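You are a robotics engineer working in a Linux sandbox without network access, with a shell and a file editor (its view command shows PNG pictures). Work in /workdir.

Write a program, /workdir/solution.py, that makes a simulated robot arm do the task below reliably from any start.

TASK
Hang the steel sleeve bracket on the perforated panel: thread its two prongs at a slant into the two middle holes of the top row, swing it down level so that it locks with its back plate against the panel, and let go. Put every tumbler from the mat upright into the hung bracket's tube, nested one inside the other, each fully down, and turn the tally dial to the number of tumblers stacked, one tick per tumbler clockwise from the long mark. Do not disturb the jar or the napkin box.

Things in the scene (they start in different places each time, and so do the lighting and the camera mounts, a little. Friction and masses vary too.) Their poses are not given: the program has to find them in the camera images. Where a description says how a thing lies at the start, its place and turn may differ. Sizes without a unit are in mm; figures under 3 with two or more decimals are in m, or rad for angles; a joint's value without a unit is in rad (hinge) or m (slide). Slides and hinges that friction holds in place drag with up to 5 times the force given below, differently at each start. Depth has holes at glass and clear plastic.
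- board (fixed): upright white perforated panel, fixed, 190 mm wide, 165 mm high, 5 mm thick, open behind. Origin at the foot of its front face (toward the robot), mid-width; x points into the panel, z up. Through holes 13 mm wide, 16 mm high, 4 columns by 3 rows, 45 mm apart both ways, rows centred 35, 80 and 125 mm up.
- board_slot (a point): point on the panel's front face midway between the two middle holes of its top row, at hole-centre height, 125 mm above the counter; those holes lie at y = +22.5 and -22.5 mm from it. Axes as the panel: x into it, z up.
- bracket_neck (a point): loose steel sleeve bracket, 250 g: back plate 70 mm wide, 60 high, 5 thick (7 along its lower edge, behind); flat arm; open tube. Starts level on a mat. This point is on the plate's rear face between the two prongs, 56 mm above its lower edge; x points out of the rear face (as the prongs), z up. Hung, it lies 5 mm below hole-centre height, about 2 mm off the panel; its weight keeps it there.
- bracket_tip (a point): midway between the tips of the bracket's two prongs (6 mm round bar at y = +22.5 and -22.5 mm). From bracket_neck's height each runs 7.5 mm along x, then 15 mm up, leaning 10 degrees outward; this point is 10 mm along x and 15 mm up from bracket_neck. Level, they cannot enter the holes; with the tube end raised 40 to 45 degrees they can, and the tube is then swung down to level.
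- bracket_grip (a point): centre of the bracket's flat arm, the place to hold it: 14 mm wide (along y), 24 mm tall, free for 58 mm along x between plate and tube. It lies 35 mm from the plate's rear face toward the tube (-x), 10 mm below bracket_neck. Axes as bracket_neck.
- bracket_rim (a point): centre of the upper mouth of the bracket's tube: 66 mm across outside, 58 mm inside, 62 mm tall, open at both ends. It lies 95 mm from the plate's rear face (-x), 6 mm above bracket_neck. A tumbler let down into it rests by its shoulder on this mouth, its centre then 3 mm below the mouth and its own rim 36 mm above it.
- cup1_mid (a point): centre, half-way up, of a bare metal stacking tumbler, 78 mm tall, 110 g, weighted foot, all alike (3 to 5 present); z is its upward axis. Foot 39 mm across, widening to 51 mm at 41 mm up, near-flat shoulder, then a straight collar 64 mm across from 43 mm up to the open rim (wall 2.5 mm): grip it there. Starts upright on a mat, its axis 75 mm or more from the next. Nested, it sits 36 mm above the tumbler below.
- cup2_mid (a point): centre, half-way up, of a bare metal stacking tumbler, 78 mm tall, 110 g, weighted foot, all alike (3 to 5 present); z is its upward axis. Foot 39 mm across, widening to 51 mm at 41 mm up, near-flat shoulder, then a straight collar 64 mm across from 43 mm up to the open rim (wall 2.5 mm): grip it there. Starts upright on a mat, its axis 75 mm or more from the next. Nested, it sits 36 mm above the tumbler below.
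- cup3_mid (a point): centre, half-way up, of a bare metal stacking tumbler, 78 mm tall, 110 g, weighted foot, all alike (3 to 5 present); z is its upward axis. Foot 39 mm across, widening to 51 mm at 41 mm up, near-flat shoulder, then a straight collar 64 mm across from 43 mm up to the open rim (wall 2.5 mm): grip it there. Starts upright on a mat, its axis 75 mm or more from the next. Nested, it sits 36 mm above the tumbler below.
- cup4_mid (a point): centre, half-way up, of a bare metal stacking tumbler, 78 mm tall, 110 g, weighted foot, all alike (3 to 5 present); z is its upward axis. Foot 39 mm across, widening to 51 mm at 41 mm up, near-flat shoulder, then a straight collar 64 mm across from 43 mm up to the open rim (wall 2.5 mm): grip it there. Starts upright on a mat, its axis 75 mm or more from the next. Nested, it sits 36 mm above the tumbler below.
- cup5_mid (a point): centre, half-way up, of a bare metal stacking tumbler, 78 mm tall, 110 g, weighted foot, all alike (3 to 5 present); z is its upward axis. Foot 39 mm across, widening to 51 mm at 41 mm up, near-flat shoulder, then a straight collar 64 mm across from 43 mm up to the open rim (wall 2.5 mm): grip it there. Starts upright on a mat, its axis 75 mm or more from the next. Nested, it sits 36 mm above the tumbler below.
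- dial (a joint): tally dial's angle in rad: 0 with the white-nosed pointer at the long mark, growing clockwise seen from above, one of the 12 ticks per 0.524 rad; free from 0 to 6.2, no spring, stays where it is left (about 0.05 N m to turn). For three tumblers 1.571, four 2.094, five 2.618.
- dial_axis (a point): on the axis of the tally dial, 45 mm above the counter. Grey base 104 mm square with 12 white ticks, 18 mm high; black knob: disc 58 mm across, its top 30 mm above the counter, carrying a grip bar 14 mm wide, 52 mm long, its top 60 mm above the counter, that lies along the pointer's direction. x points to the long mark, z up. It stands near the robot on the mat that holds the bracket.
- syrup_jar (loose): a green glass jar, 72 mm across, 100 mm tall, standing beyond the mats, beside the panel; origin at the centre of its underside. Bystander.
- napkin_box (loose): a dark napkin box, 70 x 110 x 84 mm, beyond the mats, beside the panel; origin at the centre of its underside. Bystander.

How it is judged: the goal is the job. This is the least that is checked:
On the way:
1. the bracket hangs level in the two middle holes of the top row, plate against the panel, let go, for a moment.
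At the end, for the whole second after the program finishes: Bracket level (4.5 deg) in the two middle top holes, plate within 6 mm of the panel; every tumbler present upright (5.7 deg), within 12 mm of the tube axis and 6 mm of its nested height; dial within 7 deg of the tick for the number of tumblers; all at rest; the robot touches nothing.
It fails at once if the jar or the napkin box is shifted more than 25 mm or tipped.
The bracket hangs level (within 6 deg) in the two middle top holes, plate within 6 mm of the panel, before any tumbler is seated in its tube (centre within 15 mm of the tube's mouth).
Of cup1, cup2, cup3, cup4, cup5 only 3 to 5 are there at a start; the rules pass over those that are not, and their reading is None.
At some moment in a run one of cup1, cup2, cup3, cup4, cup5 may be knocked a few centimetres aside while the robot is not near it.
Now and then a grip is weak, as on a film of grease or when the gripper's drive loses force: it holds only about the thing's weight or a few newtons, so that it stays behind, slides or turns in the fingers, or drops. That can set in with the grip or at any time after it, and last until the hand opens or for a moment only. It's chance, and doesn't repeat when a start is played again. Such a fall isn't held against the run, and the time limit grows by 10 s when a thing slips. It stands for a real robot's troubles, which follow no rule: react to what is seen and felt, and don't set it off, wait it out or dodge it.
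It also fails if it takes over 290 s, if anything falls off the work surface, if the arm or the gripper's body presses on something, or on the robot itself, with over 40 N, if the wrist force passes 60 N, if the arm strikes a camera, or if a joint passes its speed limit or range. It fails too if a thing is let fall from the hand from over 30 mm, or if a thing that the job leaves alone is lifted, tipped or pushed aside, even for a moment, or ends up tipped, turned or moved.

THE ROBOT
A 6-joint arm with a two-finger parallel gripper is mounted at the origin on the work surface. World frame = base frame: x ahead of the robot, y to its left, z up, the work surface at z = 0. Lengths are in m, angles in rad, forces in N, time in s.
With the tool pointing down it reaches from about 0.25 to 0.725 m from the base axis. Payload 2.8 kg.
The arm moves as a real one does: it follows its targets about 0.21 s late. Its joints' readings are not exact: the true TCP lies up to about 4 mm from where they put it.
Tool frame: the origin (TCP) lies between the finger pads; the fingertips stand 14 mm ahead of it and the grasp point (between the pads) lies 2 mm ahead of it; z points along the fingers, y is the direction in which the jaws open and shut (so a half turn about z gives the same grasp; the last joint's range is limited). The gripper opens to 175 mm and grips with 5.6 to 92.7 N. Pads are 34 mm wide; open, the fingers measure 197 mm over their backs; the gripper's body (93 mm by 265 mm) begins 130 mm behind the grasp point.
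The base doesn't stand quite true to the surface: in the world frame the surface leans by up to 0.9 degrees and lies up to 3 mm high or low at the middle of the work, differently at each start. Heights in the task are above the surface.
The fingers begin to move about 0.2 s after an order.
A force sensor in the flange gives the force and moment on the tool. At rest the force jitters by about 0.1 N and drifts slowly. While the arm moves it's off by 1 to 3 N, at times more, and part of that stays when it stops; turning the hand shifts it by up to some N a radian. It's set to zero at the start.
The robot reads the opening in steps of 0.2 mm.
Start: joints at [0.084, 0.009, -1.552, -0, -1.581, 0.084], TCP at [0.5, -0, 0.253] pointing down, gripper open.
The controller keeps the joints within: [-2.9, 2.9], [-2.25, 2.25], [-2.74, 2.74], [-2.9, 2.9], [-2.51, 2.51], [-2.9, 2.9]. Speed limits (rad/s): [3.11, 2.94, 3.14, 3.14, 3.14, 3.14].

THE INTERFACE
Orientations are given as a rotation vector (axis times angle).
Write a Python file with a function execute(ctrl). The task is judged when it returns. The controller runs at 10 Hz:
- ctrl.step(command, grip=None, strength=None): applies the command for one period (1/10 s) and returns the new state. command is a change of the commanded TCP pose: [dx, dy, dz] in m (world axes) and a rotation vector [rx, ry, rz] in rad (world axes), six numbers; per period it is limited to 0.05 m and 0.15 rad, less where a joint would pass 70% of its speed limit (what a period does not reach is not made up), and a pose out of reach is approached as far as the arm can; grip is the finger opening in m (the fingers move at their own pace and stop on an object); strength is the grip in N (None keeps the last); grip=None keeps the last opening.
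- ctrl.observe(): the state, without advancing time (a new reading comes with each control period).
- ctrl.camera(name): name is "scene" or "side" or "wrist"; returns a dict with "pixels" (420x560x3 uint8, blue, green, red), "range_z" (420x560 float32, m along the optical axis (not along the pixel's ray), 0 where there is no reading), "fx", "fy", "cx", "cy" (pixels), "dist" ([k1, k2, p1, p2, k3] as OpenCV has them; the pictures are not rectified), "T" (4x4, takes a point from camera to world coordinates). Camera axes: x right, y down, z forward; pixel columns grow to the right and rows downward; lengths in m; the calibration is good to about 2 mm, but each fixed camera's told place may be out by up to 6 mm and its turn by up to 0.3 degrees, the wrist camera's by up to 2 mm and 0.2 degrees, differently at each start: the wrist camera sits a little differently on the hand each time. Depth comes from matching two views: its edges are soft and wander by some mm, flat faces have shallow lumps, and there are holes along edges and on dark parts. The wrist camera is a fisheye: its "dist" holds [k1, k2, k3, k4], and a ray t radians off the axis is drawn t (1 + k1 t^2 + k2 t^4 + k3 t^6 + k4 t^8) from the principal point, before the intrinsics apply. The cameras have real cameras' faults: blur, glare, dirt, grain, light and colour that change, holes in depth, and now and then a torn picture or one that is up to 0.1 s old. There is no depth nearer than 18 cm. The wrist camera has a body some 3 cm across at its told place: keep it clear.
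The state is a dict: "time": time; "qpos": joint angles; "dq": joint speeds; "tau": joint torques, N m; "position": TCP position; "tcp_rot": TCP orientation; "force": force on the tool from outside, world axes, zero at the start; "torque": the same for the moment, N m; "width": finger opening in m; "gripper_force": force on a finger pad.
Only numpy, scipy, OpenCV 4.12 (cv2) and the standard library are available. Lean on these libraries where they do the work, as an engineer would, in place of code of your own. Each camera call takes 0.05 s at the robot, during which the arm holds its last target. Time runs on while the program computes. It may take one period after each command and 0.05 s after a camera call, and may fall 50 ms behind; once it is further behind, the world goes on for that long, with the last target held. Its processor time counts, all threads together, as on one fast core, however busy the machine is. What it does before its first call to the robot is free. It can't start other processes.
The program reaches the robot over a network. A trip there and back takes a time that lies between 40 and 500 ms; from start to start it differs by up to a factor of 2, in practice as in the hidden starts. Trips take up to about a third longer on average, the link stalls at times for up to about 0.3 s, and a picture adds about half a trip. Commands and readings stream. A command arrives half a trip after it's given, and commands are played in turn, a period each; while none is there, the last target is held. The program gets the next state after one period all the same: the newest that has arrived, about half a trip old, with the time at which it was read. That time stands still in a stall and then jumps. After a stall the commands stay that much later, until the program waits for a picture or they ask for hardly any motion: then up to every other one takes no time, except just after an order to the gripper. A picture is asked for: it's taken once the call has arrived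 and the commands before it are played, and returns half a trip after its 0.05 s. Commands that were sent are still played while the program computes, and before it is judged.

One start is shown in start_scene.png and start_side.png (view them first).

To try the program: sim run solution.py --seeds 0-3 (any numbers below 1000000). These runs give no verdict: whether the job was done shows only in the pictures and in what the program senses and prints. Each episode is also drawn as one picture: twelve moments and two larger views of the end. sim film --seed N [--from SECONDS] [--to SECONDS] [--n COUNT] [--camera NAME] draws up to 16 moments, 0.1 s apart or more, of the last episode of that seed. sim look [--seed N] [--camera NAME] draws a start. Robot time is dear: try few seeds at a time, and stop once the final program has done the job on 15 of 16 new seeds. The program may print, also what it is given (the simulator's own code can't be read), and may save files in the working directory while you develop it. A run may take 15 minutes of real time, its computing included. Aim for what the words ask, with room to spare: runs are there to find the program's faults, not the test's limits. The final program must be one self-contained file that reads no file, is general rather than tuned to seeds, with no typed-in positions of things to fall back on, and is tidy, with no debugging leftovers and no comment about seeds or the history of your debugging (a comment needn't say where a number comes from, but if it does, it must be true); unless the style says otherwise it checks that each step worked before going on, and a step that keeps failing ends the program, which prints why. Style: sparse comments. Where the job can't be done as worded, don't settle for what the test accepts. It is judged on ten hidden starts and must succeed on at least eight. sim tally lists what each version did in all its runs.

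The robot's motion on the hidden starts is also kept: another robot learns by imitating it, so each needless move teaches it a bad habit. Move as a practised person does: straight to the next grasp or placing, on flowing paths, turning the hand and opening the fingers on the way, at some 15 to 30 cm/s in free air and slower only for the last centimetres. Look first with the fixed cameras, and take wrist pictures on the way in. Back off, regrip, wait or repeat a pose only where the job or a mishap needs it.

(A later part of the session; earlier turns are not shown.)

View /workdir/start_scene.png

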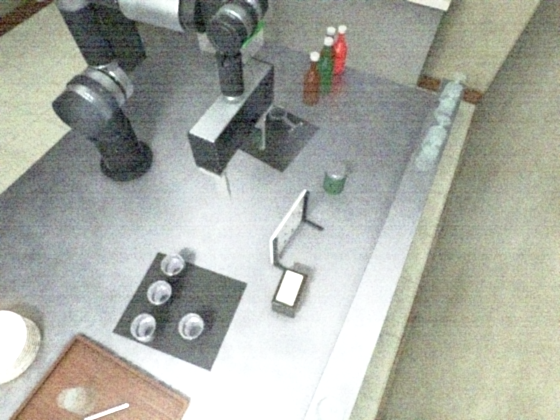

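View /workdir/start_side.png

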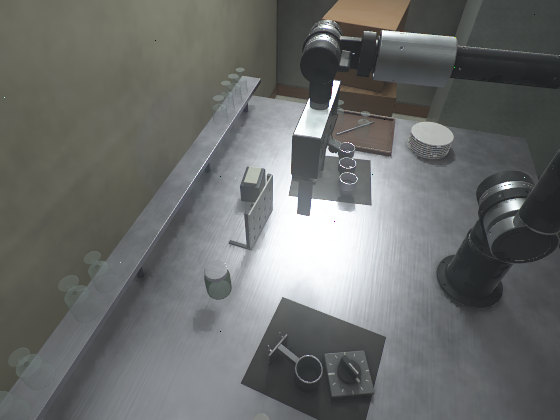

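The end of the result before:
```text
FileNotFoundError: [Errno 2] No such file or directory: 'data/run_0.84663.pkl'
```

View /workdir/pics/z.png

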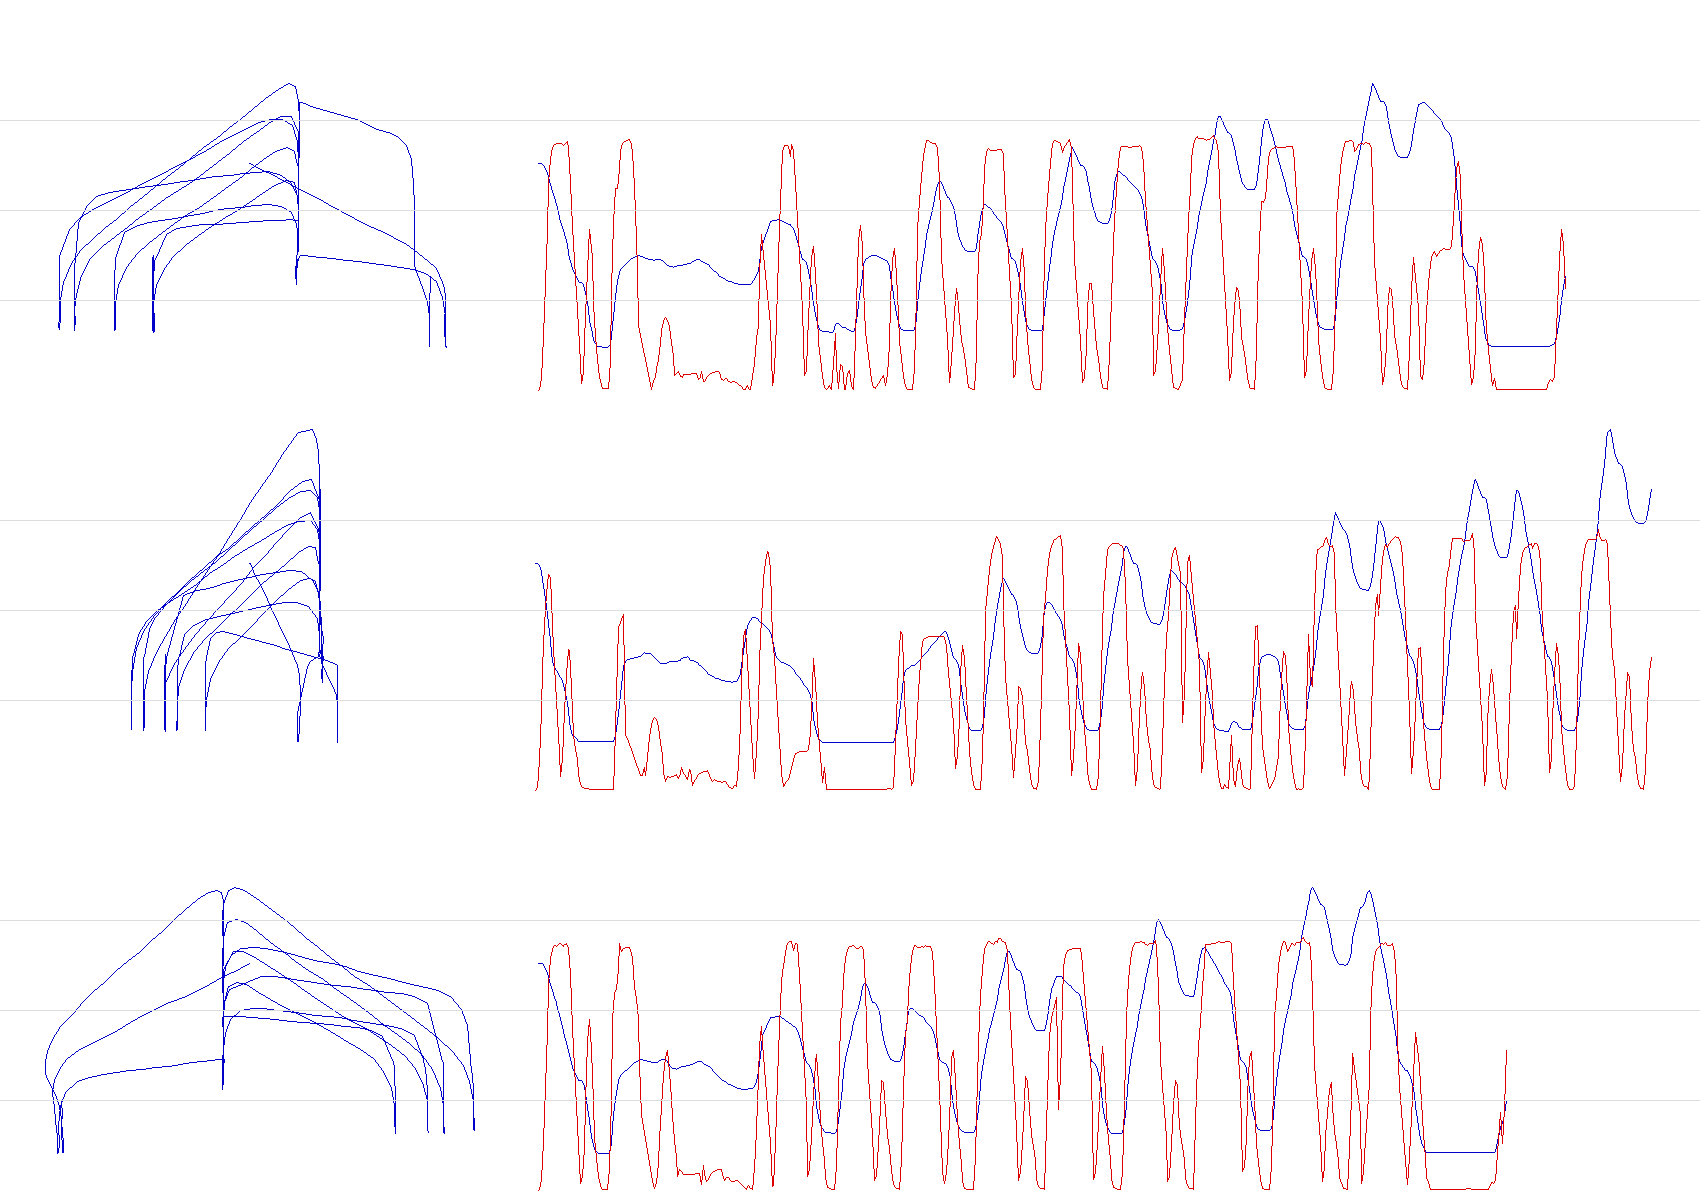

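```bash
cd /workdir; cp solution.py verbose.py; python3 - <<'E'
import re
s=open('solution.py').read()
s=re.sub(r'''\n +print\(["'](SURVEY|FALLEN|RESCUE|SETDOWN|LEAN|HELD|SLOT|LOCK|HUNG|COUNT|RECOUNT|CUP|PLACE|DIAL|TURN|   seated|   sync|      cupfit)["'].*''','',s)
s=re.sub(r'def show\(T\):\n.*\n\n\n','',s)
open('solution.py','w').write(s)
E
grep -n print solution.py; wc -l solution.py; awk 'length>120{print FILENAME": "FNR}' solution.py; sed -n '/^# -* paths/,$p' solution.py | head -470
```

```bash
cd /workdir; sed -n '/^# -* paths/,$p' solution.py | tail -n +471
```

```text
840:        print(f"done: {self.stacked} tumblers stacked and tallied")
1424:        print("stopped:", failure)
1424 solution.py
solution.py: 177
solution.py: 564
solution.py: 573
solution.py: 1186
solution.py: 1347
solution.py: 1406
# ---------------------------------------------------------------- paths

def wrist_of(poses):
    """The wrist's place as seen from the shoulder, and the direction in which the fingers point."""
    poses = np.atleast_2d(poses)
    pointing = Rotation.from_euler("ZY", poses[:, 3:]).apply([0, 0, -1])
    return poses[:, :3] - HAND_LENGTH * pointing - [0, 0, SHOULDER_H], pointing


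def reachable(poses):
    """Whether the arm is neither stretched nor folded right up, nor its wrist straight, at these poses."""
    wrist, pointing = wrist_of(poses)
    stretch, out = np.linalg.norm(wrist, axis=1), np.linalg.norm(wrist[:, :2], axis=1)
    if stretch.min() < 0.23 or stretch.max() > UPPER_ARM + FOREARM - 0.012:
        return False
    slope = np.arctan2(wrist[:, 2], out) - np.arccos((FOREARM ** 2 + stretch ** 2 - UPPER_ARM ** 2) / (2 * FOREARM * stretch))
    forearm = np.c_[wrist[:, :2] * (np.cos(slope) / out)[:, None], np.sin(slope)]
    return out.min() > 0.13 and np.sum(forearm * pointing, axis=1).max() < np.cos(0.25)


def trajectory(waypoints, blend=0.05, speed=SPEED, creep=0.0):
    """One pose per period along the waypoints, corners rounded, slow over the last `creep` metres."""
    def lengths(poses):
        steps = np.diff(poses, axis=0)
        return np.maximum(np.linalg.norm(steps[:, :3], axis=1), np.linalg.norm(steps[:, 3:], axis=1) * SPEED / TURN_RATE)

    waypoints = np.array(waypoints, float)
    legs = lengths(waypoints) + 1e-9
    u = np.linspace(0, 1, 9)[:, None]
    path = [waypoints[:1]]
    for i, corner in enumerate(waypoints[1:-1]):
        before = corner + (waypoints[i] - corner) * min(blend / legs[i], 0.5)
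        after = corner + (waypoints[i + 2] - corner) * min(blend / legs[i + 1], 0.5)
        path.append((1 - u) ** 2 * before + 2 * u * (1 - u) * corner + u ** 2 * after)
    path = np.vstack(path + [waypoints[-1:]])
    along = np.r_[0, np.cumsum(lengths(path) + 1e-9)]
    s = np.linspace(0, along[-1], 300)
    left = along[-1] - s
    limit = np.sqrt(2 * ACCEL * np.minimum(np.minimum(s, left) + 2e-4, np.maximum(left - creep, 0) + 0.0018))
    # Near full stretch the elbow must turn fast.
    spare = UPPER_ARM + FOREARM - np.interp(s, along, np.linalg.norm(wrist_of(path)[0], axis=1))
    limit = np.minimum(limit, SPEED * np.clip(spare / 0.06, 0.25, 1))
    times = np.r_[0, np.cumsum(np.diff(s) / np.minimum(speed, (limit[1:] + limit[:-1]) / 2))]
    count = int(np.ceil(times[-1] / DT))
    at = np.interp(np.linspace(0, times[-1], count + 1)[1:], times, s)
    return np.column_stack([np.interp(at, along, column) for column in path.T])


def as_followed(start, poses):
    """The poses that the lagging arm passes through."""
    held = np.vstack([poses, poses[-1:].repeat(4, 0)]) - start
    return start + signal.lfilter([0.55], [1, -0.45], held, axis=0)


def hand_balls(width):
    """Balls (x, y, z, radius) that outline the fingers, the gripper's underside and the camera."""
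    side = width / 2 + 0.0055
    fingers = product((-0.012, 0, 0.012), (-side, side), (-0.008, 0.04, 0.08), [0.006])
    edges = product((-0.0405, 0.0405), np.linspace(-0.1265, 0.1265, 17), [0.134], [0.006])
    ends = product((-0.024, -0.008, 0.008, 0.024), (-0.1265, 0.1265), [0.134], [0.006])
    flanks = product((-0.0345, 0.0345), np.linspace(-0.12, 0.12, 9), [0.175], [0.012])
    middle = product([0], np.linspace(-0.09, 0.09, 5), [0.148], [0.02])
    return np.array([*fingers, *edges, *ends, *flanks, *middle, (0.079, 0.025, 0.229, 0.035)])


def load_balls(shape, held):
    return np.c_[apply(held, shape.outline), np.zeros(len(shape.outline))]




def clearances(poses, balls, columns, horizon=0.09):
    """For each pose of the hand, the least gap between its balls and the columns, up to `horizon`."""
    poses = np.atleast_2d(poses)
    R = Rotation.from_euler("ZY", poses[:, 3:]).as_matrix()
    gaps = np.full(len(poses), horizon)
    for i, p in enumerate(np.einsum("nij,kj->nki", R, balls[:, :3]) + poses[:, None, :3]):
        outside = np.maximum(p[:, :2].min(0) - columns[:, :2], columns[:, :2] - p[:, :2].max(0)).max(1)
        near = columns[np.maximum(outside - columns[:, 2], p[:, 2].min() - columns[:, 3]) < horizon]
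        sideways = cdist(p[:, :2], near[:, :2]) - near[:, 2]
        gaps[i] = (np.maximum(sideways, p[:, 2:] - near[:, 3]) - balls[:, 3:]).min(initial=horizon)
    return gaps


def clear_route(start, goal, balls, columns, rise, drop, margin=0.02):
    """The lowest arc from start to goal that keeps its margin, or as much as the ends allow."""
    ends = clearances([start, goal], balls, columns)
    if ends[1] < -0.008:
        raise Failure("there is no room for the hand where it must go")
    extra = np.arange(0, 0.25, 0.035)
    best = None
    for up, down in sorted(product(rise + extra, drop + extra), key=sum):
        corners = raised(start, up), raised(goal, down)
        if best and (max(corner[2] for corner in corners) > 0.44 or not reachable(corners)):
            continue
        poses = trajectory([start, *corners, goal])
        passed = as_followed(start, poses)
        need = np.full(len(passed), margin)
        for end, gap in zip((start, goal), ends):
            need = np.minimum(need, gap - 0.002 + 0.3 * apart(passed[:, :2], end[:2]))
        slack = np.min(clearances(passed, balls, columns) - need)
        if slack >= 0:
            return poses
        if best is None or slack > best[0] + 0.002:
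            best = slack, poses
    if best[0] < -margin - 0.004:
        raise Failure("there is no clear way to go on")
    return best[1]


# ---------------------------------------------------------------- the arm

class Arm:
    def __init__(self, ctrl):
        self.ctrl = ctrl
        self.state = ctrl.observe()
        self.grip, self.strength = self.width, CUP_FORCE
        self.held_width, self.weak_readings, self.mount = 0.0, 0, None
        self.set_counter(np.eye(4))
        self.start_feeling()

    def set_counter(self, counter):
        self.counter, self.to_counter = counter, np.linalg.inv(counter)
        self.target = self.hand()
        self.pose = np.r_[self.target[:3, 3], yaw_of(self.target), pitch_of(self.target)]

    def hand(self):
        tool = frame(self.state["position"], Rotation.from_rotvec(self.state["tcp_rot"]).as_matrix())
        return self.to_counter @ tool @ TOOL_IN_HAND

    def here(self):
        T = self.hand()
        return np.r_[T[:3, 3], self.pose[3] + wrap(yaw_of(T) - self.pose[3]), pitch_of(T)]

    @property
    def width(self):
        return self.state["width"]

    @property
    def force(self):
        return self.to_counter[:3, :3] @ self.state["force"]

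    def send(self, pose):
        T, R = pose_frame(pose), self.counter[:3, :3]
        shift = T[:3, 3] - self.target[:3, 3]
        spin = Rotation.from_matrix(T[:3, :3] @ self.target[:3, :3].T).as_rotvec()
        self.pose, self.target = np.array(pose), T
        before = self.state["time"]
        self.state = self.ctrl.step(np.r_[R @ shift, R @ spin], grip=self.grip, strength=self.strength)
        if self.state["time"] > before:
            weak = self.state["gripper_force"] < 0.8 * self.strength
            self.weak_readings = self.weak_readings + 1 if weak else 0

    def hold(self, periods):
        for _ in range(periods):
            self.send(self.pose)

    def follow(self, poses, stop=None, bump=20.0, settle=0):
        """Play the poses; False if `stop` said so or the hand met more than `bump` newtons."""
        rest, angles = self.force, self.pose[3:]
        for pose in [*poses, *[poses[-1]] * settle]:
            self.send(pose)
            # The force reading shifts as the hand turns.
            allowed = bump + 6 * min(np.linalg.norm(pose[3:] - angles), 2)
            if np.linalg.norm(self.force - rest) > allowed and np.linalg.norm(self.force) > np.linalg.norm(rest):
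                self.ease_off()
                return False
            if stop and stop():
                return False
        return True

    def move(self, *waypoints, speed=SPEED, creep=0.0, blend=0.05, **guards):
        return self.follow(trajectory([self.pose, *waypoints], blend, speed, creep), **guards)

    def start_feeling(self):
        self.rest, self.rest_torque, self.give = self.force, self.state["torque"], np.zeros(3)

    def comply(self, poses, limit, stop, spinning=False):
        """Play the poses, giving way to contact; False if `stop` said so or the push passed `limit`."""
        for pose in poses:
            push = self.force - self.rest
            if spinning:
                # About an upright tool the moments stay true while the sideways force readings shift.
                moment = self.state["torque"] - self.rest_torque
                push[:2] = -moment[1] / SENSOR_LEVER, moment[0] / SENSOR_LEVER
            if np.linalg.norm(push) > limit:
                self.ease_off()
                return False
            if stop():
                return False
            self.give += np.clip([5e-5, 5e-5, 3e-5] * (push - np.clip(push, -2.5, 2.5)), -6e-4, 6e-4)
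            self.send(pose + np.r_[self.give, 0, 0])
        return True

    def ease_off(self):
        """Bring the target back to where the hand has got to."""
        start, end = self.pose, self.here()
        count = int(max(np.linalg.norm((end - start)[:3]) / 0.04, np.linalg.norm((end - start)[3:]) / 0.12)) + 1
        for pose in np.linspace(start, end, count + 1)[1:]:
            self.send(pose)

    def close(self, strength):
        self.grip, self.strength = 0.0, strength
        for period in range(20):
            before = self.width
            self.hold(1)
            if abs(self.width - before) < 3e-4 and (not self.weak_readings or period > 8):
                break
        return self.width

    def grasp(self, width, strength, tolerance=0.004):
        """Close on something of this width; a limp grip is opened and taken again."""
        opening = self.grip
        for _ in range(2):
            if abs(self.close(strength) - width) > tolerance:
                return False
            self.held_width = self.width
            if not self.limp():
                return True
            self.release(opening)
        return False

    def limp(self):
        return self.weak_readings > 1

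    def empty(self):
        return self.width < self.held_width - 0.006

    def failing(self):
        return self.empty() or self.limp()

    def release(self, width):
        held, self.grip = self.width, width
        for _ in range(15):
            self.hold(1)
            if self.width > min(held + 0.004, width - 0.002):
                break

    def look(self, name="wrist"):
        shot = self.ctrl.camera(name)
        self.state = self.ctrl.observe()
        return self.view(name, shot)

    def view(self, name, shot):
        hand = self.hand()
        if name == "wrist":
            # The camera's own pose says where the hand was at the moment of the picture.
            camera = self.to_counter @ shot["T"]
            if self.mount is None:
                self.mount = np.linalg.inv(camera) @ hand
            hand = camera @ self.mount
        return View(name, shot, self.to_counter, hand, self.width)

    def passing_look(self):
        """A wrist picture as the hand comes to rest; retaken at rest if the hand is not where it was sent."""
        view = self.look()
        on_course = np.all(np.abs(self.here() - self.pose) < [0.008, 0.008, 0.02, 0.05, 0.04])
        return view if on_course else self.still_look()

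    def still_look(self):
        """A wrist picture at rest; also takes up any gap between the commanded and the read pose."""
        self.hold(3)
        for _ in range(3 * TRIES):
            view = self.look()
            if np.abs(self.state["dq"]).max() < 0.025:
                self.target, self.pose = self.hand(), self.here()
                return view
        raise Failure("the arm does not come to rest")


# ---------------------------------------------------------------- the job

class Job:
    def __init__(self, ctrl):
        self.arm = Arm(ctrl)
        self.bracket = self.slot = self.mouth = self.dial = self.clutter = None
        self.cups, self.strewn, self.total, self.stacked = [], [], 0, 0
        self.mark_votes, self.nose_votes = [], []

    def run(self):
        self.survey()
        self.hang_bracket()
        # Next to the tube, the dial goes first: the turning gripper would sweep through the stack.
        dial_first = apart(self.dial["centre"], self.mouth) < 0.19
        if dial_first:
            self.set_dial(self.total)
        self.stack_cups()
        if not dial_first:
            self.set_dial(self.stacked)
        elif self.stacked != self.total:
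            raise Failure("the dial's count is wrong and the stack is in the way")
        print(f"done: {self.stacked} tumblers stacked and tallied")

    # ---- what is where

    def survey(self):
        arm = self.arm
        for _ in range(TRIES):
            shots = {name: arm.ctrl.camera(name) for name in CAMERAS[::-1]}
            a, b, c = arm.view("wrist", shots["wrist"]).plane
            arm.set_counter(arm.counter @ frame([0, 0, c], Rotation.from_rotvec([b, -a, 0]).as_matrix()))
            views = [arm.view(name, shots[name]) for name in CAMERAS]
            clouds = [view.standing() for view in views]
            self.bracket, self.cups = find_loose(clouds)
            self.slot = next((slot for slot in map(find_panel, clouds) if slot is not None), None)
            if self.bracket is None or self.slot is None or not 1 <= len(self.cups) <= 5:
                continue
            for view, cloud in list(zip(views, clouds))[::-1]:
                centre = find_dial(cloud, apply(self.bracket, MOUTH))
                if centre is not None:
                    self.read_dial(view, centre)
            if self.dial is not None:
                break
        else:
            raise Failure("the cameras do not show the bracket, the panel, the dial and the tumblers")
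        self.total = max(len(self.cups), 3)
        clutter = find_clutter(views)
        known = np.all(np.abs(local(self.slot, clutter[:, :3])[:, :2]) < [0.04, 0.125], axis=1)
        for centre in [*self.cups, self.bracket[:3, 3], apply(self.bracket, MOUTH)]:
            known |= apart(clutter, centre) < 0.062
        self.clutter = clutter[~known]

    def columns(self, without=None):
        """Columns (x, y, radius, top) to keep clear of: everything but the tumbler at `without`."""
        def at_panel(spots, radius, top):
            return [(*apply(self.slot, np.array([x, y, 0]))[:2], radius, top) for x, y in spots]

        columns = at_panel(product([0.004], np.linspace(-0.09, 0.09, 19)), 0.006, 0.165)
        columns += at_panel([(0.011, -0.089), (0.011, 0.089)], 0.008, 0.165)
        columns += [(*self.dial["centre"], 0.03, 0.06), (*self.dial["centre"], 0.07, 0.018)]
        columns += [(*cup, 0.032, CUP_H) for cup in self.cups if without is None or apart(cup, without) > 0.03]
        if self.mouth is not None:
            columns += [(*self.mouth[:2], 0.034, self.stack_top())]
            columns += at_panel([(-0.05, 0), (-0.03, 0), (-0.01, -0.025), (-0.01, 0.025)], 0.012, 0.126)
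        return np.vstack([columns + self.strewn, self.clutter])

    def stack_top(self):
        return self.mouth[2] + CUP_NEST * self.stacked

    def travel(self, goal, load=None, rise=0.0, drop=0.02, stop=None):
        """Fly to `goal` on a clear arc; False if `stop` cut it short."""
        arm = self.arm
        if not reachable(goal):
            raise Failure("a thing lies out of reach")
        balls = hand_balls(max(arm.width, arm.grip))
        if load is not None:
            balls = np.vstack([balls, load])
        if arm.follow(clear_route(arm.pose, goal, balls, self.columns(), rise, drop), stop):
            return True
        if stop and stop():
            return False
        raise Failure("the hand met something on its way")

    def reach_in(self, grasp, width, strength, tolerance=0.004):
        """Go the last stretch along the fingers and grasp; failing that, come back out."""
        arm, opening = self.arm, self.arm.grip
        if arm.move(withdrawn(grasp, 0.055), grasp, creep=0.008, blend=0.025, bump=9.0):
            arm.start_feeling()
            if arm.grasp(width, strength, tolerance):
                return True
        self.let_go(opening)
        return False

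    def let_go(self, opening, distance=0.085):
        self.arm.release(opening)
        self.arm.move(withdrawn(self.arm.pose, distance))

    # ---- mishaps

    def set_down(self, shape, held, opening, pitch, yaws, next_pitch=0.0, rooms=(0.025,)):
        """Stand the held thing on the nearest free spot, the hand at this pitch, with room for the next grasp."""
        arm = self.arm
        load = load_balls(shape, held)
        height = 0.002 - (load[:, :3] @ turn(0, pitch).T)[:, 2].min()
        balls, columns, here = np.vstack([hand_balls(opening), load]), self.columns(), arm.here()
        offsets = sorted(product(np.arange(-7, 8) * 0.04, repeat=2), key=np.linalg.norm)

        def free(pose, room):
            if not (0.36 < np.hypot(*pose[:2]) < 0.66 and abs(pose[1]) < 0.46 and reachable(pose)):
                return False
            return (clearances(pose, balls, columns)[0] > room
                    and clearances(np.r_[pose[:4], next_pitch], hand_balls(opening), columns)[0] > room)

        barely_lifted = arm.limp() and here[2] < height + 0.03 and abs(pitch - here[4]) < 0.1
        if barely_lifted:
            pose = np.r_[here[:2], height, here[3], pitch]
        else:
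            spots = [np.r_[here[:2] + offset, height, yaw, pitch] for offset, yaw in product(offsets, yaws)]
            pose = next((spot for room in rooms for spot in spots if free(spot, room)), None)
        if pose is None:
            raise Failure("there is no free spot to set it down")
        if barely_lifted or self.travel(raised(pose, 0.03), load, rise=0.01, drop=0.0, stop=arm.empty):
            # A light grip slides before the push on the counter grows large.
            arm.strength = CUP_FORCE
            arm.move(pose, speed=0.05, bump=6.0, stop=arm.empty, settle=2)
        if arm.empty():
            self.rise_empty(opening)
        else:
            self.let_go(opening)

    def rise_empty(self, opening):
        """After losing a thing: lift the fingers clear of it, then open them."""
        arm = self.arm
        arm.move(raised(arm.pose, max(0.01, CUP_HOVER - arm.pose[2], self.rise_off_stack(1))))
        arm.grip = opening

    def look_round(self, attempt):
        """All three cameras; after a first vain try, from over the middle of the counter."""
        if attempt:
            yaw = yaw_of(self.slot) + (0.0, 0.7, -0.7)[(attempt - 1) % 3]
            self.travel(np.r_[self.slot[:2, 3] * 0.6, 0.3, yaw, 0])
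        return [self.arm.still_look()] + [self.arm.look(name) for name in CAMERAS[1:]]

    def inspect_fallen(self, shape, views):
        """Find a fallen thing, hover over it until it lies still and return its frame, or None."""
        arm, columns = self.arm, self.columns()
        heaps = (find_heap(strays(view.standing(), columns), shape.girth) for view in views)
        centre = next((heap for heap in heaps if heap is not None), None)
        if centre is None:
            return None
        yaw = np.arctan2(centre[1], centre[0])
        arm.grip = shape.girth + 0.035
        hover = np.r_[np.clip(np.linalg.norm(centre) - 0.05, 0.3, 0.68) * heading(yaw), 0.18, yaw, 0]
        while clearances(hover, hand_balls(arm.grip), columns)[0] < 0.02 and hover[2] < 0.34:
            hover[2] += 0.02
        self.travel(hover)
        last = None
        for _ in range(12):
            points = around(strays(arm.still_look().standing(), columns), centre, 0.15)
            heap = find_heap(points, shape.girth)
            if heap is None:
                return None
            if last is not None and apart(heap, last) < 0.002:
                T = measure_fallen(shape, around(points, heap, 0.7 * shape.girth + 0.015))
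                return T
            centre = last = heap
        return None

    def rescue_grasps(self, shape, T):
        """Grasps (pose, width, swing) of a fallen or hemmed-in thing, the most useful first.

        Those with a swing, the change of pitch that stands it up, come before those that only move it.
        """
        waist, outline = apply(T, np.array(shape.waist)), apply(T, shape.outline)
        outward = np.arctan2(waist[1], waist[0])
        if tilt_of(T) > 0.5:
            toward = np.arctan2(T[1, 2], T[0, 2]) if tilt_of(T) < 2.6 else yaw_of(T) + np.pi / 2
            yaw = outward + wrap(toward - outward, np.pi)
            sign, swing = np.sign(np.cos(yaw - toward)), min(tilt_of(T), np.pi / 2)
            for lean in swing / 2 + np.radians([0, -12, 12, -24]):
                yield np.r_[waist, yaw, sign * lean], shape.girth, -sign * swing
        options = []
        for yaw, pitch in product(outward + np.radians(np.arange(-90, 90, 7.5)), np.radians(np.arange(-50, 51, 12.5))):
            jaw = turn(yaw)[:, 1]
            across = (outline - waist) @ jaw
            pose = np.r_[waist + jaw * (across.min() + across.max()) / 2, yaw, pitch]
            options.append((pose, np.ptp(across), 0.0))
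        yield from sorted(options, key=lambda option: option[1] + 0.01 * abs(option[0][4]))

    def rescue(self, shape, T):
        """Set a fallen or hemmed-in thing down in the open, upright if it can be; False if no grasp has room."""
        arm, columns = self.arm, self.columns(without=T[:3, 3])
        for grasp, width, swing in self.rescue_grasps(shape, T):
            way, opening = [grasp, withdrawn(grasp, 0.04), withdrawn(grasp, 0.08)], min(width + 0.018, 0.175)
            if reachable(way) and clearances(way, hand_balls(opening), columns).min() > 0.002:
                break
        else:
            return False
        arm.grip = opening
        self.travel(way[-1], rise=self.rise_off_stack())
```

```text
        arm.passing_look()
        if self.reach_in(grasp, width, BRACKET_FORCE, 0.025):
            self.cups = [cup for cup in self.cups if apart(cup, T[:3, 3]) > 0.03]
            held = np.linalg.inv(pose_frame(grasp)) @ T
            # Leaning across the arm's reach keeps the wrist far from straight.
            outward = np.arctan2(grasp[1], grasp[0])
            yaws = sorted(outward + np.radians([60, -60, 90, -90]), key=lambda yaw: abs(yaw - grasp[3]))
            if swing:
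                arm.move(raised(grasp, 0.06), stop=arm.empty)
                self.set_down(shape, held, opening, grasp[4] + swing, yaws)
            else:
                self.set_down(shape, held, opening, grasp[4], [grasp[3]], rooms=(0.085, 0.05, 0.025))
        return True

    # ---- the bracket

    def hang_bracket(self):
        for _ in range(2 * TRIES):
            if self.bracket is None:
                self.relocate_bracket()
            if self.mouth is None:
                held = self.pick_bracket()
                if held is not None:
                    self.hook_bracket(held)
            if self.mouth is not None:
                return
        raise Failure("the bracket could not be hung")

    def relocate_bracket(self):
        for attempt in range(2 * TRIES):
            views = self.look_round(attempt)
            if self.confirm_hung(views[0]):
                return
            self.bracket = find_loose([view.standing() for view in views])[0]
            if self.bracket is None:
                self.bracket = self.inspect_fallen(BRACKET, views)
            if self.bracket is not None:
                if tilt_of(self.bracket) < 0.6:
                    return
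                if not self.rescue(BRACKET, self.bracket):
                    raise Failure("the fallen bracket lies where the hand cannot take it")
        raise Failure("the bracket is lost")

    def bracket_grasp(self):
        """The grasp with the most lean that leaves the gripper room; with less lean it sits nearer the tube."""
        balls, columns = hand_balls(BRACKET_OPEN), self.columns()
        grasps, gaps = [], []
        for lean in LEANS:
            grip = np.array([np.interp(lean, np.radians([8, 32]), [-0.0385, -0.030]), 0, -0.007])
            grasp = np.r_[apply(self.bracket, grip), yaw_of(self.bracket), pitch_of(self.bracket) - lean]
            way = [grasp, withdrawn(grasp, 0.085)]
            grasps.append(grasp)
            gaps.append(min(clearances(way, balls, columns).min(), 0.004) if reachable(way) else -1)
        if max(gaps) < -0.008:
            raise Failure("the bracket lies where the hand cannot take it")
        return grasps[np.argmax(gaps)]

    def off_panel(self, points):
        p = local(self.slot, points)
        return points[(np.abs(p[:, 0] - 0.008) > 0.0105) | (np.abs(p[:, 1]) > 0.1)]

    def pick_bracket(self):
        """Returns the neck's frame in the hand, or None."""
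        arm = self.arm
        arm.grip = BRACKET_OPEN
        self.travel(withdrawn(self.bracket_grasp(), 0.085))
        arm.hold(1)
        view = arm.passing_look()
        points = self.off_panel(around(view.points, apply(self.bracket, MOUTH / 2), 0.11))
        self.bracket = measure_bracket(view, between(points, 0.022, 0.13), [self.bracket])
        if self.bracket is None:
            return None
        grasp = self.bracket_grasp()
        if not self.reach_in(grasp, 0.014, BRACKET_FORCE):
            return None
        held, self.bracket = np.linalg.inv(pose_frame(grasp)) @ self.bracket, None
        return held

    def held_bracket(self, view, held):
        """The neck's frame in the hand, or None."""
        points = self.off_panel(around(view.points, view.hand[:3, 3], 0.12))
        points = between(points, max(0.022, view.hand[2, 3] - 0.1), view.hand[2, 3] + 0.07)
        swings = np.radians([0, -15, -30, -45, 15, -60])
        seen = measure_bracket(view, points, (view.hand @ frame([0, 0, 0], turn(0, s)) @ held for s in swings))
        return None if seen is None else np.linalg.inv(view.hand) @ seen

    def neck_pose(self, held, x, z, slant):
        """The hand's pose that puts the neck at x, z (mm) from the slot at this slant (degrees)."""
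        yaw, pitch = yaw_of(self.slot), np.radians(slant) - pitch_of(held)
        return np.r_[apply(self.slot, np.array([x, 0, z]) / 1000) - turn(yaw, pitch) @ held[:3, 3], yaw, pitch]

    def sighting_pose(self, held):
        """Level before the panel, the further back the less the hand leans, so the camera sees its face."""
        return self.neck_pose(held, -80 - 210 * max(LEANS[0] - pitch_of(held), 0), 28, 0)

    def can_hang(self, held):
        """Whether, held like this, the slanted bracket is in reach and the fingers clear the panel's top."""
        pose = self.neck_pose(held, *THREAD[-1])
        edge = local(pose_frame(pose), apply(self.slot, np.array([0, 0, 0.04])))
        return edge[0] > 0.0195 and -0.012 < local(held, np.zeros(3))[2] < 0 and reachable(pose)

    def hook_bracket(self, held):
        """Carry the grasped bracket to the panel and hang it; on a mishap it ends up out of the hand."""
        arm = self.arm
        arrived = self.travel(self.sighting_pose(held), load_balls(BRACKET, held), 0.08, 0.0, arm.failing)
        for _ in range(TRIES):
            if arm.empty():
                break
            view = arm.still_look() if arrived else arm.look()
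            seen = self.held_bracket(view, held)
            held = held if seen is None else seen
            if not arrived or arm.failing() or not self.can_hang(held):
                break
            slot = measure_slot(view, self.slot)
            if seen is None or slot is None:
                continue
            self.slot = slot
            if self.thread(held) and self.lock(held):
                self.let_go(BRACKET_OPEN)
                arm.hold(1)
                self.confirm_hung(arm.look())
                return
            if not arm.empty():
                self.unthread(held)
        if arm.empty():
            self.rise_empty(BRACKET_OPEN)
        else:
            self.set_down(BRACKET, held, BRACKET_OPEN, -pitch_of(held), [arm.pose[3]], -LEANS[0])

    def thread(self, held):
        arm = self.arm
        entry = [self.neck_pose(held, *spot) for spot in THREAD]
        if not arm.move(self.neck_pose(held, -45, 0, 38), entry[0], creep=0.008, stop=arm.failing, bump=12.0):
            return False
        arm.hold(1)
        arm.start_feeling()
        return arm.comply(trajectory(entry, speed=0.018), 12.0, arm.failing)

    def lock(self, held):
        """Swing the threaded bracket down; True once it is seen level with its neck at the holes."""
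        arm = self.arm
        spots = SWING
        for _ in range(TRIES):
            swing = [self.neck_pose(held, *spot) for spot in spots]
            arm.comply([*trajectory(swing[:-2], speed=0.12), *trajectory(swing[-3:], speed=0.05)], 30.0, arm.empty)
            arm.hold(2)
            view = arm.look()
            seen = self.held_bracket(view, held)
            if seen is None:
                spots = SWING[-1:] * 3
                continue
            held, neck = seen, np.linalg.inv(self.slot) @ view.hand @ seen
            if np.any(np.abs(neck[:3, 3]) > [0.009, 0.007, 0.009]):
                return False
            slant = np.degrees(pitch_of(neck))
            if slant < 7:
                return True
            spots = [(neck[0, 3] * 1000, neck[2, 3] * 1000, slant), *(spot for spot in SWING if spot[2] < slant)]
            arm.start_feeling()
        return False

    def unthread(self, held):
        """Back out the way the prongs went in."""
        arm = self.arm
        way = [self.neck_pose(held, *spot) for spot in (*THREAD, *SWING[1:])]
        reached = np.argmin([np.linalg.norm((pose - arm.here()) * [1, 1, 1, 0, 0.05]) for pose in way])
        if apart(way[reached], arm.pose) < 0.012:
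            arm.comply(trajectory([arm.pose - np.r_[arm.give, 0, 0], *way[:reached][::-1], way[0]], speed=0.04), 35.0, arm.empty)
        arm.move(self.neck_pose(held, -45, 0, 38), self.sighting_pose(held), stop=arm.empty)

    def confirm_hung(self, view):
        expected = self.slot @ frame(HUNG)
        points = self.off_panel(between(around(view.points, apply(expected, MOUTH / 2), 0.11), 0.05, 0.15))
        seen = measure_bracket(view, points, [expected])
        if seen is not None and tilt_of(seen) < 0.07 and np.linalg.norm((seen - expected)[:3, 3]) < 0.007:
            self.mouth = apply(seen, MOUTH)
        return self.mouth is not None

    # ---- the tumblers

    def stack_cups(self):
        misses = 0
        while misses < 2 * TRIES:
            if not self.cups:
                self.check_stack()
                if not self.cups:
                    return
            misses = 0 if self.pick_cup() and self.place_cup() else misses + 1
        raise Failure("a tumbler could not be stacked")

    def check_stack(self):
        """With no tumbler known to be left: see that the stack holds them all."""
        arm = self.arm
        if self.rise_off_stack():
            arm.move(raised(arm.pose, self.rise_off_stack()))
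        view = arm.look()
        self.note_cups(view)
        if self.dial_turn(0)[2] < 30:
            self.read_dial(view, self.dial["centre"], votes_only=True)
        if stack_count([view], self.mouth) != self.stacked or self.stacked + len(self.cups) < self.total:
            self.account_for_cups()

    def account_for_cups(self):
        """Look until every tumbler is in the stack or standing, and stand up those that lie."""
        self.strewn = []
        for attempt in range(2 * TRIES):
            views = self.look_round(attempt)
            self.stacked = stack_count(views, self.mouth)
            self.cups = self.standing_cups(views)
            fallen = None
            if self.stacked + len(self.cups) < self.total:
                fallen = self.inspect_fallen(CUP, views)
            if fallen is not None and tilt_of(fallen) < 0.5:
                self.cups.append(fallen[:2, 3])
            elif fallen is not None and self.rescue(CUP, fallen):
                self.note_cups(self.arm.still_look())
            elif fallen is not None:
                if not self.cups:
                    raise Failure("a fallen tumbler lies where the hand cannot take it")
                # Hemmed in: its neighbours go first.
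                self.strewn = [(*apply(fallen, np.array([0, 0, z]))[:2], 0.034, 0.072) for z in (-0.015, -0.055)]
                return
            if self.stacked + len(self.cups) >= self.total:
                return
        raise Failure("a tumbler is lost")

    def standing_cups(self, views):
        cups = find_loose([view.standing() for view in views])[1]
        return [cup for cup in cups if apart(np.vstack([self.clutter[:, :3], self.mouth]), cup).min() > 0.02]

    def note_cups(self, view):
        """Bring the list of standing tumblers up to date with a wrist picture."""
        seen = self.standing_cups([view])
        for cup in self.cups:
            gone = np.mean(view.beyond(np.r_[cup, 0] + circle(0, 0.07, RING_R, 12)) > 0.025) > 0.7
            if not gone and all(apart(cup, other) > 0.056 for other in seen):
                seen.append(cup)
        self.cups = seen

    def cup_grasp(self, cup, yaw_now, enough=0.012):
        """The best grasp of a standing tumbler, and its merit: the room it leaves, less a toll for turning."""
        yaws = yaw_of(self.slot) + np.radians(np.arange(-100, 101, 5))
        poses = np.array([(*cup, CUP_H - CUP_GRIP_DEPTH, yaw, 0) for yaw in yaws])
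        balls, columns = hand_balls(CUP_OPEN), self.columns(cup)
        finger = balls[:, 2] < 0.1
        room = np.minimum(clearances(poses, balls[finger], columns), clearances(poses, balls[~finger], columns) - 0.008)
        merit = np.minimum(room, enough) - 0.003 * np.abs(yaws - yaw_now)
        return poses[merit.argmax()], merit.max()

    def next_grasp(self, yaw_now):
        """Of the tumblers with room around them, the nearest to the stack, while that is still low."""
        options = [self.cup_grasp(cup, yaw_now) for cup in self.cups]
        return max(options, key=lambda option: min(option[1], 0.003) - 0.03 * apart(option[0], self.mouth))

    def pick_cup(self):
        arm = self.arm
        grasp, merit = self.next_grasp(yaw_of(self.slot))
        if merit < -0.003:
            if not self.rescue(CUP, frame([*grasp[:2], CUP_H])):
                raise Failure("a tumbler stands where the hand cannot take it")
            self.account_for_cups()
            return False
        arm.grip = CUP_OPEN
        self.travel(np.r_[grasp[:2], CUP_HOVER, grasp[3:]], rise=self.rise_off_stack(),
                    drop=min(0.035, apart(grasp, arm.pose)))
        view = arm.passing_look()
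        self.note_cups(view)
        cup = min(self.cups, key=lambda cup: apart(cup, grasp), default=None)
        if cup is None or apart(cup, grasp) > 0.06:
            return False
        rim = measure_cup(view.points, frame([*cup, CUP_H + view.floor(cup)]))
        if rim is None:
            self.cups = [other for other in self.cups if other is not cup]
            return False
        hover_yaw = grasp[3]
        grasp, merit = self.cup_grasp(rim[:2, 3], hover_yaw, 0.006)
        if merit < -0.004 or merit < 0 and self.next_grasp(hover_yaw)[1] > merit + 0.003:
            return False
        grasp[2] += np.clip(rim[2, 3] - CUP_H, -0.004, 0.004)
        if abs(grasp[3] - hover_yaw) > 0.2 or apart(grasp, arm.pose) > 0.015:
            self.travel(raised(grasp, 0.06), drop=0.0)
        if not self.reach_in(grasp, 0.064, CUP_FORCE):
            return False
        self.cups = [other for other in self.cups if other is not cup]
        return True

    def rise_off_stack(self, added=0):
        """How far the open fingers must go straight up to be free of the stack."""
        if self.mouth is None or apart(self.arm.pose, self.mouth) > 0.02:
            return 0.0
        return max(0.0, self.stack_top() + added * CUP_NEST + 0.05 - self.arm.pose[2])

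    def place_cup(self):
        arm = self.arm
        held = frame([0, 0, CUP_GRIP_DEPTH])
        above = np.r_[self.mouth[:2], self.stack_top() + CUP_H - CUP_GRIP_DEPTH + 0.025, yaw_of(self.slot), 0]

        def give_up():
            return arm.empty() or arm.limp() and apart(arm.pose, above) > 0.04

        if self.travel(above, load_balls(CUP, held), 0.07, 0.0, give_up) and self.seat_cup(held):
            self.stacked += 1
            return True
        if arm.empty():
            self.rise_empty(CUP_OPEN)
        else:
            self.set_down(CUP, held, CUP_OPEN, 0.0, [arm.pose[3]])
        self.note_cups(arm.still_look())
        if self.stacked + len(self.cups) != self.total:
            self.account_for_cups()
        return False

    def seat_cup(self, held):
        """From just above the stack: lower the held tumbler fully down and open the fingers."""
        arm = self.arm
        above = arm.pose
        for _ in range(TRIES - 1):
            arm.hold(1)
            view = arm.passing_look()
            guesses = (view.hand @ frame([0, 0, -slid]) @ held for slid in (0, 0.015))
            fits = (measure_cup(view.points, guess) for guess in guesses)
            rim = next((fit for fit in fits if fit is not None), None)
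            if arm.empty():
                return False
            seen = None if rim is None else np.linalg.inv(view.hand) @ rim
            if seen is None or np.linalg.norm((seen - held)[:3, 3]) > 0.03:
                continue
            top = np.r_[self.mouth[:2], self.stack_top()]
            below = measure_cup(between(view.points, 0, top[2] + 0.008), frame(top), least=100) if self.stacked else None
            if below is not None:
                top += np.clip((below[:3, 3] - top) * [0.5, 0.5, 1], -0.003, 0.003)
            elif self.stacked and np.mean(view.beyond(top + circle(0, 0, RING_R, 24)) > 0.06) > 0.3:
                return False
            seat = np.r_[top + [0, 0, CUP_NEST + 0.002] - turn(above[3]) @ seen[:3, 3], above[3:]]
            rest = arm.force
            arm.move(np.r_[seat[:2], above[2] - 0.015, seat[3:]], seat,
                     speed=0.15, creep=0.012, bump=8.0, stop=arm.empty, settle=1)
            if arm.empty():
                return False
            if arm.pose[2] < seat[2] + 0.015:
                arm.release(CUP_OPEN)
                return True
            arm.move(above)
        return False

    # ---- the dial

    def read_dial(self, view, centre, votes_only=False):
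        dial = measure_dial(view, centre)
        if dial is None:
            return False
        if not votes_only:
            self.dial = dial
        self.mark_votes += zip(dial["sides"], dial["marks"])
        self.nose_votes += zip(dial["ends"], dial["noses"])
        return True

    def dial_turn(self, count):
        """The pointer's yaw, the yaw it must gain to show `count`, and how sure the reading is."""
        mark, mark_lead = elect(self.dial["sides"], self.mark_votes)
        nose, nose_lead = elect(self.dial["ends"], self.nose_votes)
        angle = (mark - nose + 0.04) % (2 * np.pi) - 0.04
        return nose, angle - count * TICK, min(mark_lead, nose_lead)

    def dial_stroke(self, nose, needed):
        """The hand's yaw at the bar, and as much of the needed turn as the wrist allows from it."""
        centre = self.dial["centre"]
        middle = np.arctan2(centre[1], centre[0]) + np.arcsin(0.042 / np.linalg.norm(centre))
        options = []
        for bar in nose + np.pi * np.arange(-3, 4):
            start, end = np.clip([bar, bar + needed], middle - WRIST_RANGE, middle + WRIST_RANGE)
            # Pads that start a little ahead of the bar bring it along as they close.
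            if 0 <= (start - bar) * np.sign(needed) < 0.4:
                short = max(abs(bar + needed - end) - 0.02, 0)
                options.append((20 * short + abs(start - self.arm.pose[3]), start, end - start))
        return min(options)[1:]

    def set_dial(self, count):
        arm = self.arm
        yaw = self.dial_stroke(*self.dial_turn(count)[:2])[0]
        arm.grip = DIAL_OPEN
        self.travel(np.r_[self.dial["centre"] - 0.03 * heading(yaw), DIAL_HOVER, yaw, 0], drop=0.035)
        for _ in range(2 * TRIES):
            arm.hold(2)
            read = self.read_dial(arm.passing_look(), self.dial["centre"])
            nose, needed, lead = self.dial_turn(count)
            if not read or lead < 8:
                self.travel(np.r_[self.dial["centre"] - 0.06 * heading(arm.pose[3]), DIAL_HOVER, arm.pose[3], 0], drop=0.0)
                continue
            if abs(needed) < np.radians(3.5):
                return
            yaw, stroke = self.dial_stroke(nose, needed)
            grasp = np.r_[self.dial["centre"], DIAL_GRIP_H + self.dial["floor"], yaw, 0]
            if self.reach_in(grasp, 0.014, DIAL_FORCE):
                turning = trajectory([grasp, grasp + [0, 0, 0, stroke, 0]])
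                arm.comply([*turning, turning[-1]], 35.0, lambda: arm.width > 0.02, spinning=True)
                self.nose_votes = [(nose + wrap(yaw - nose, np.pi) + arm.pose[3] - yaw, 10.0)]
                self.let_go(DIAL_OPEN)
        raise Failure("the dial could not be set")


def execute(ctrl):
    try:
        Job(ctrl).run()
    except Failure as failure:
        print("stopped:", failure)
```

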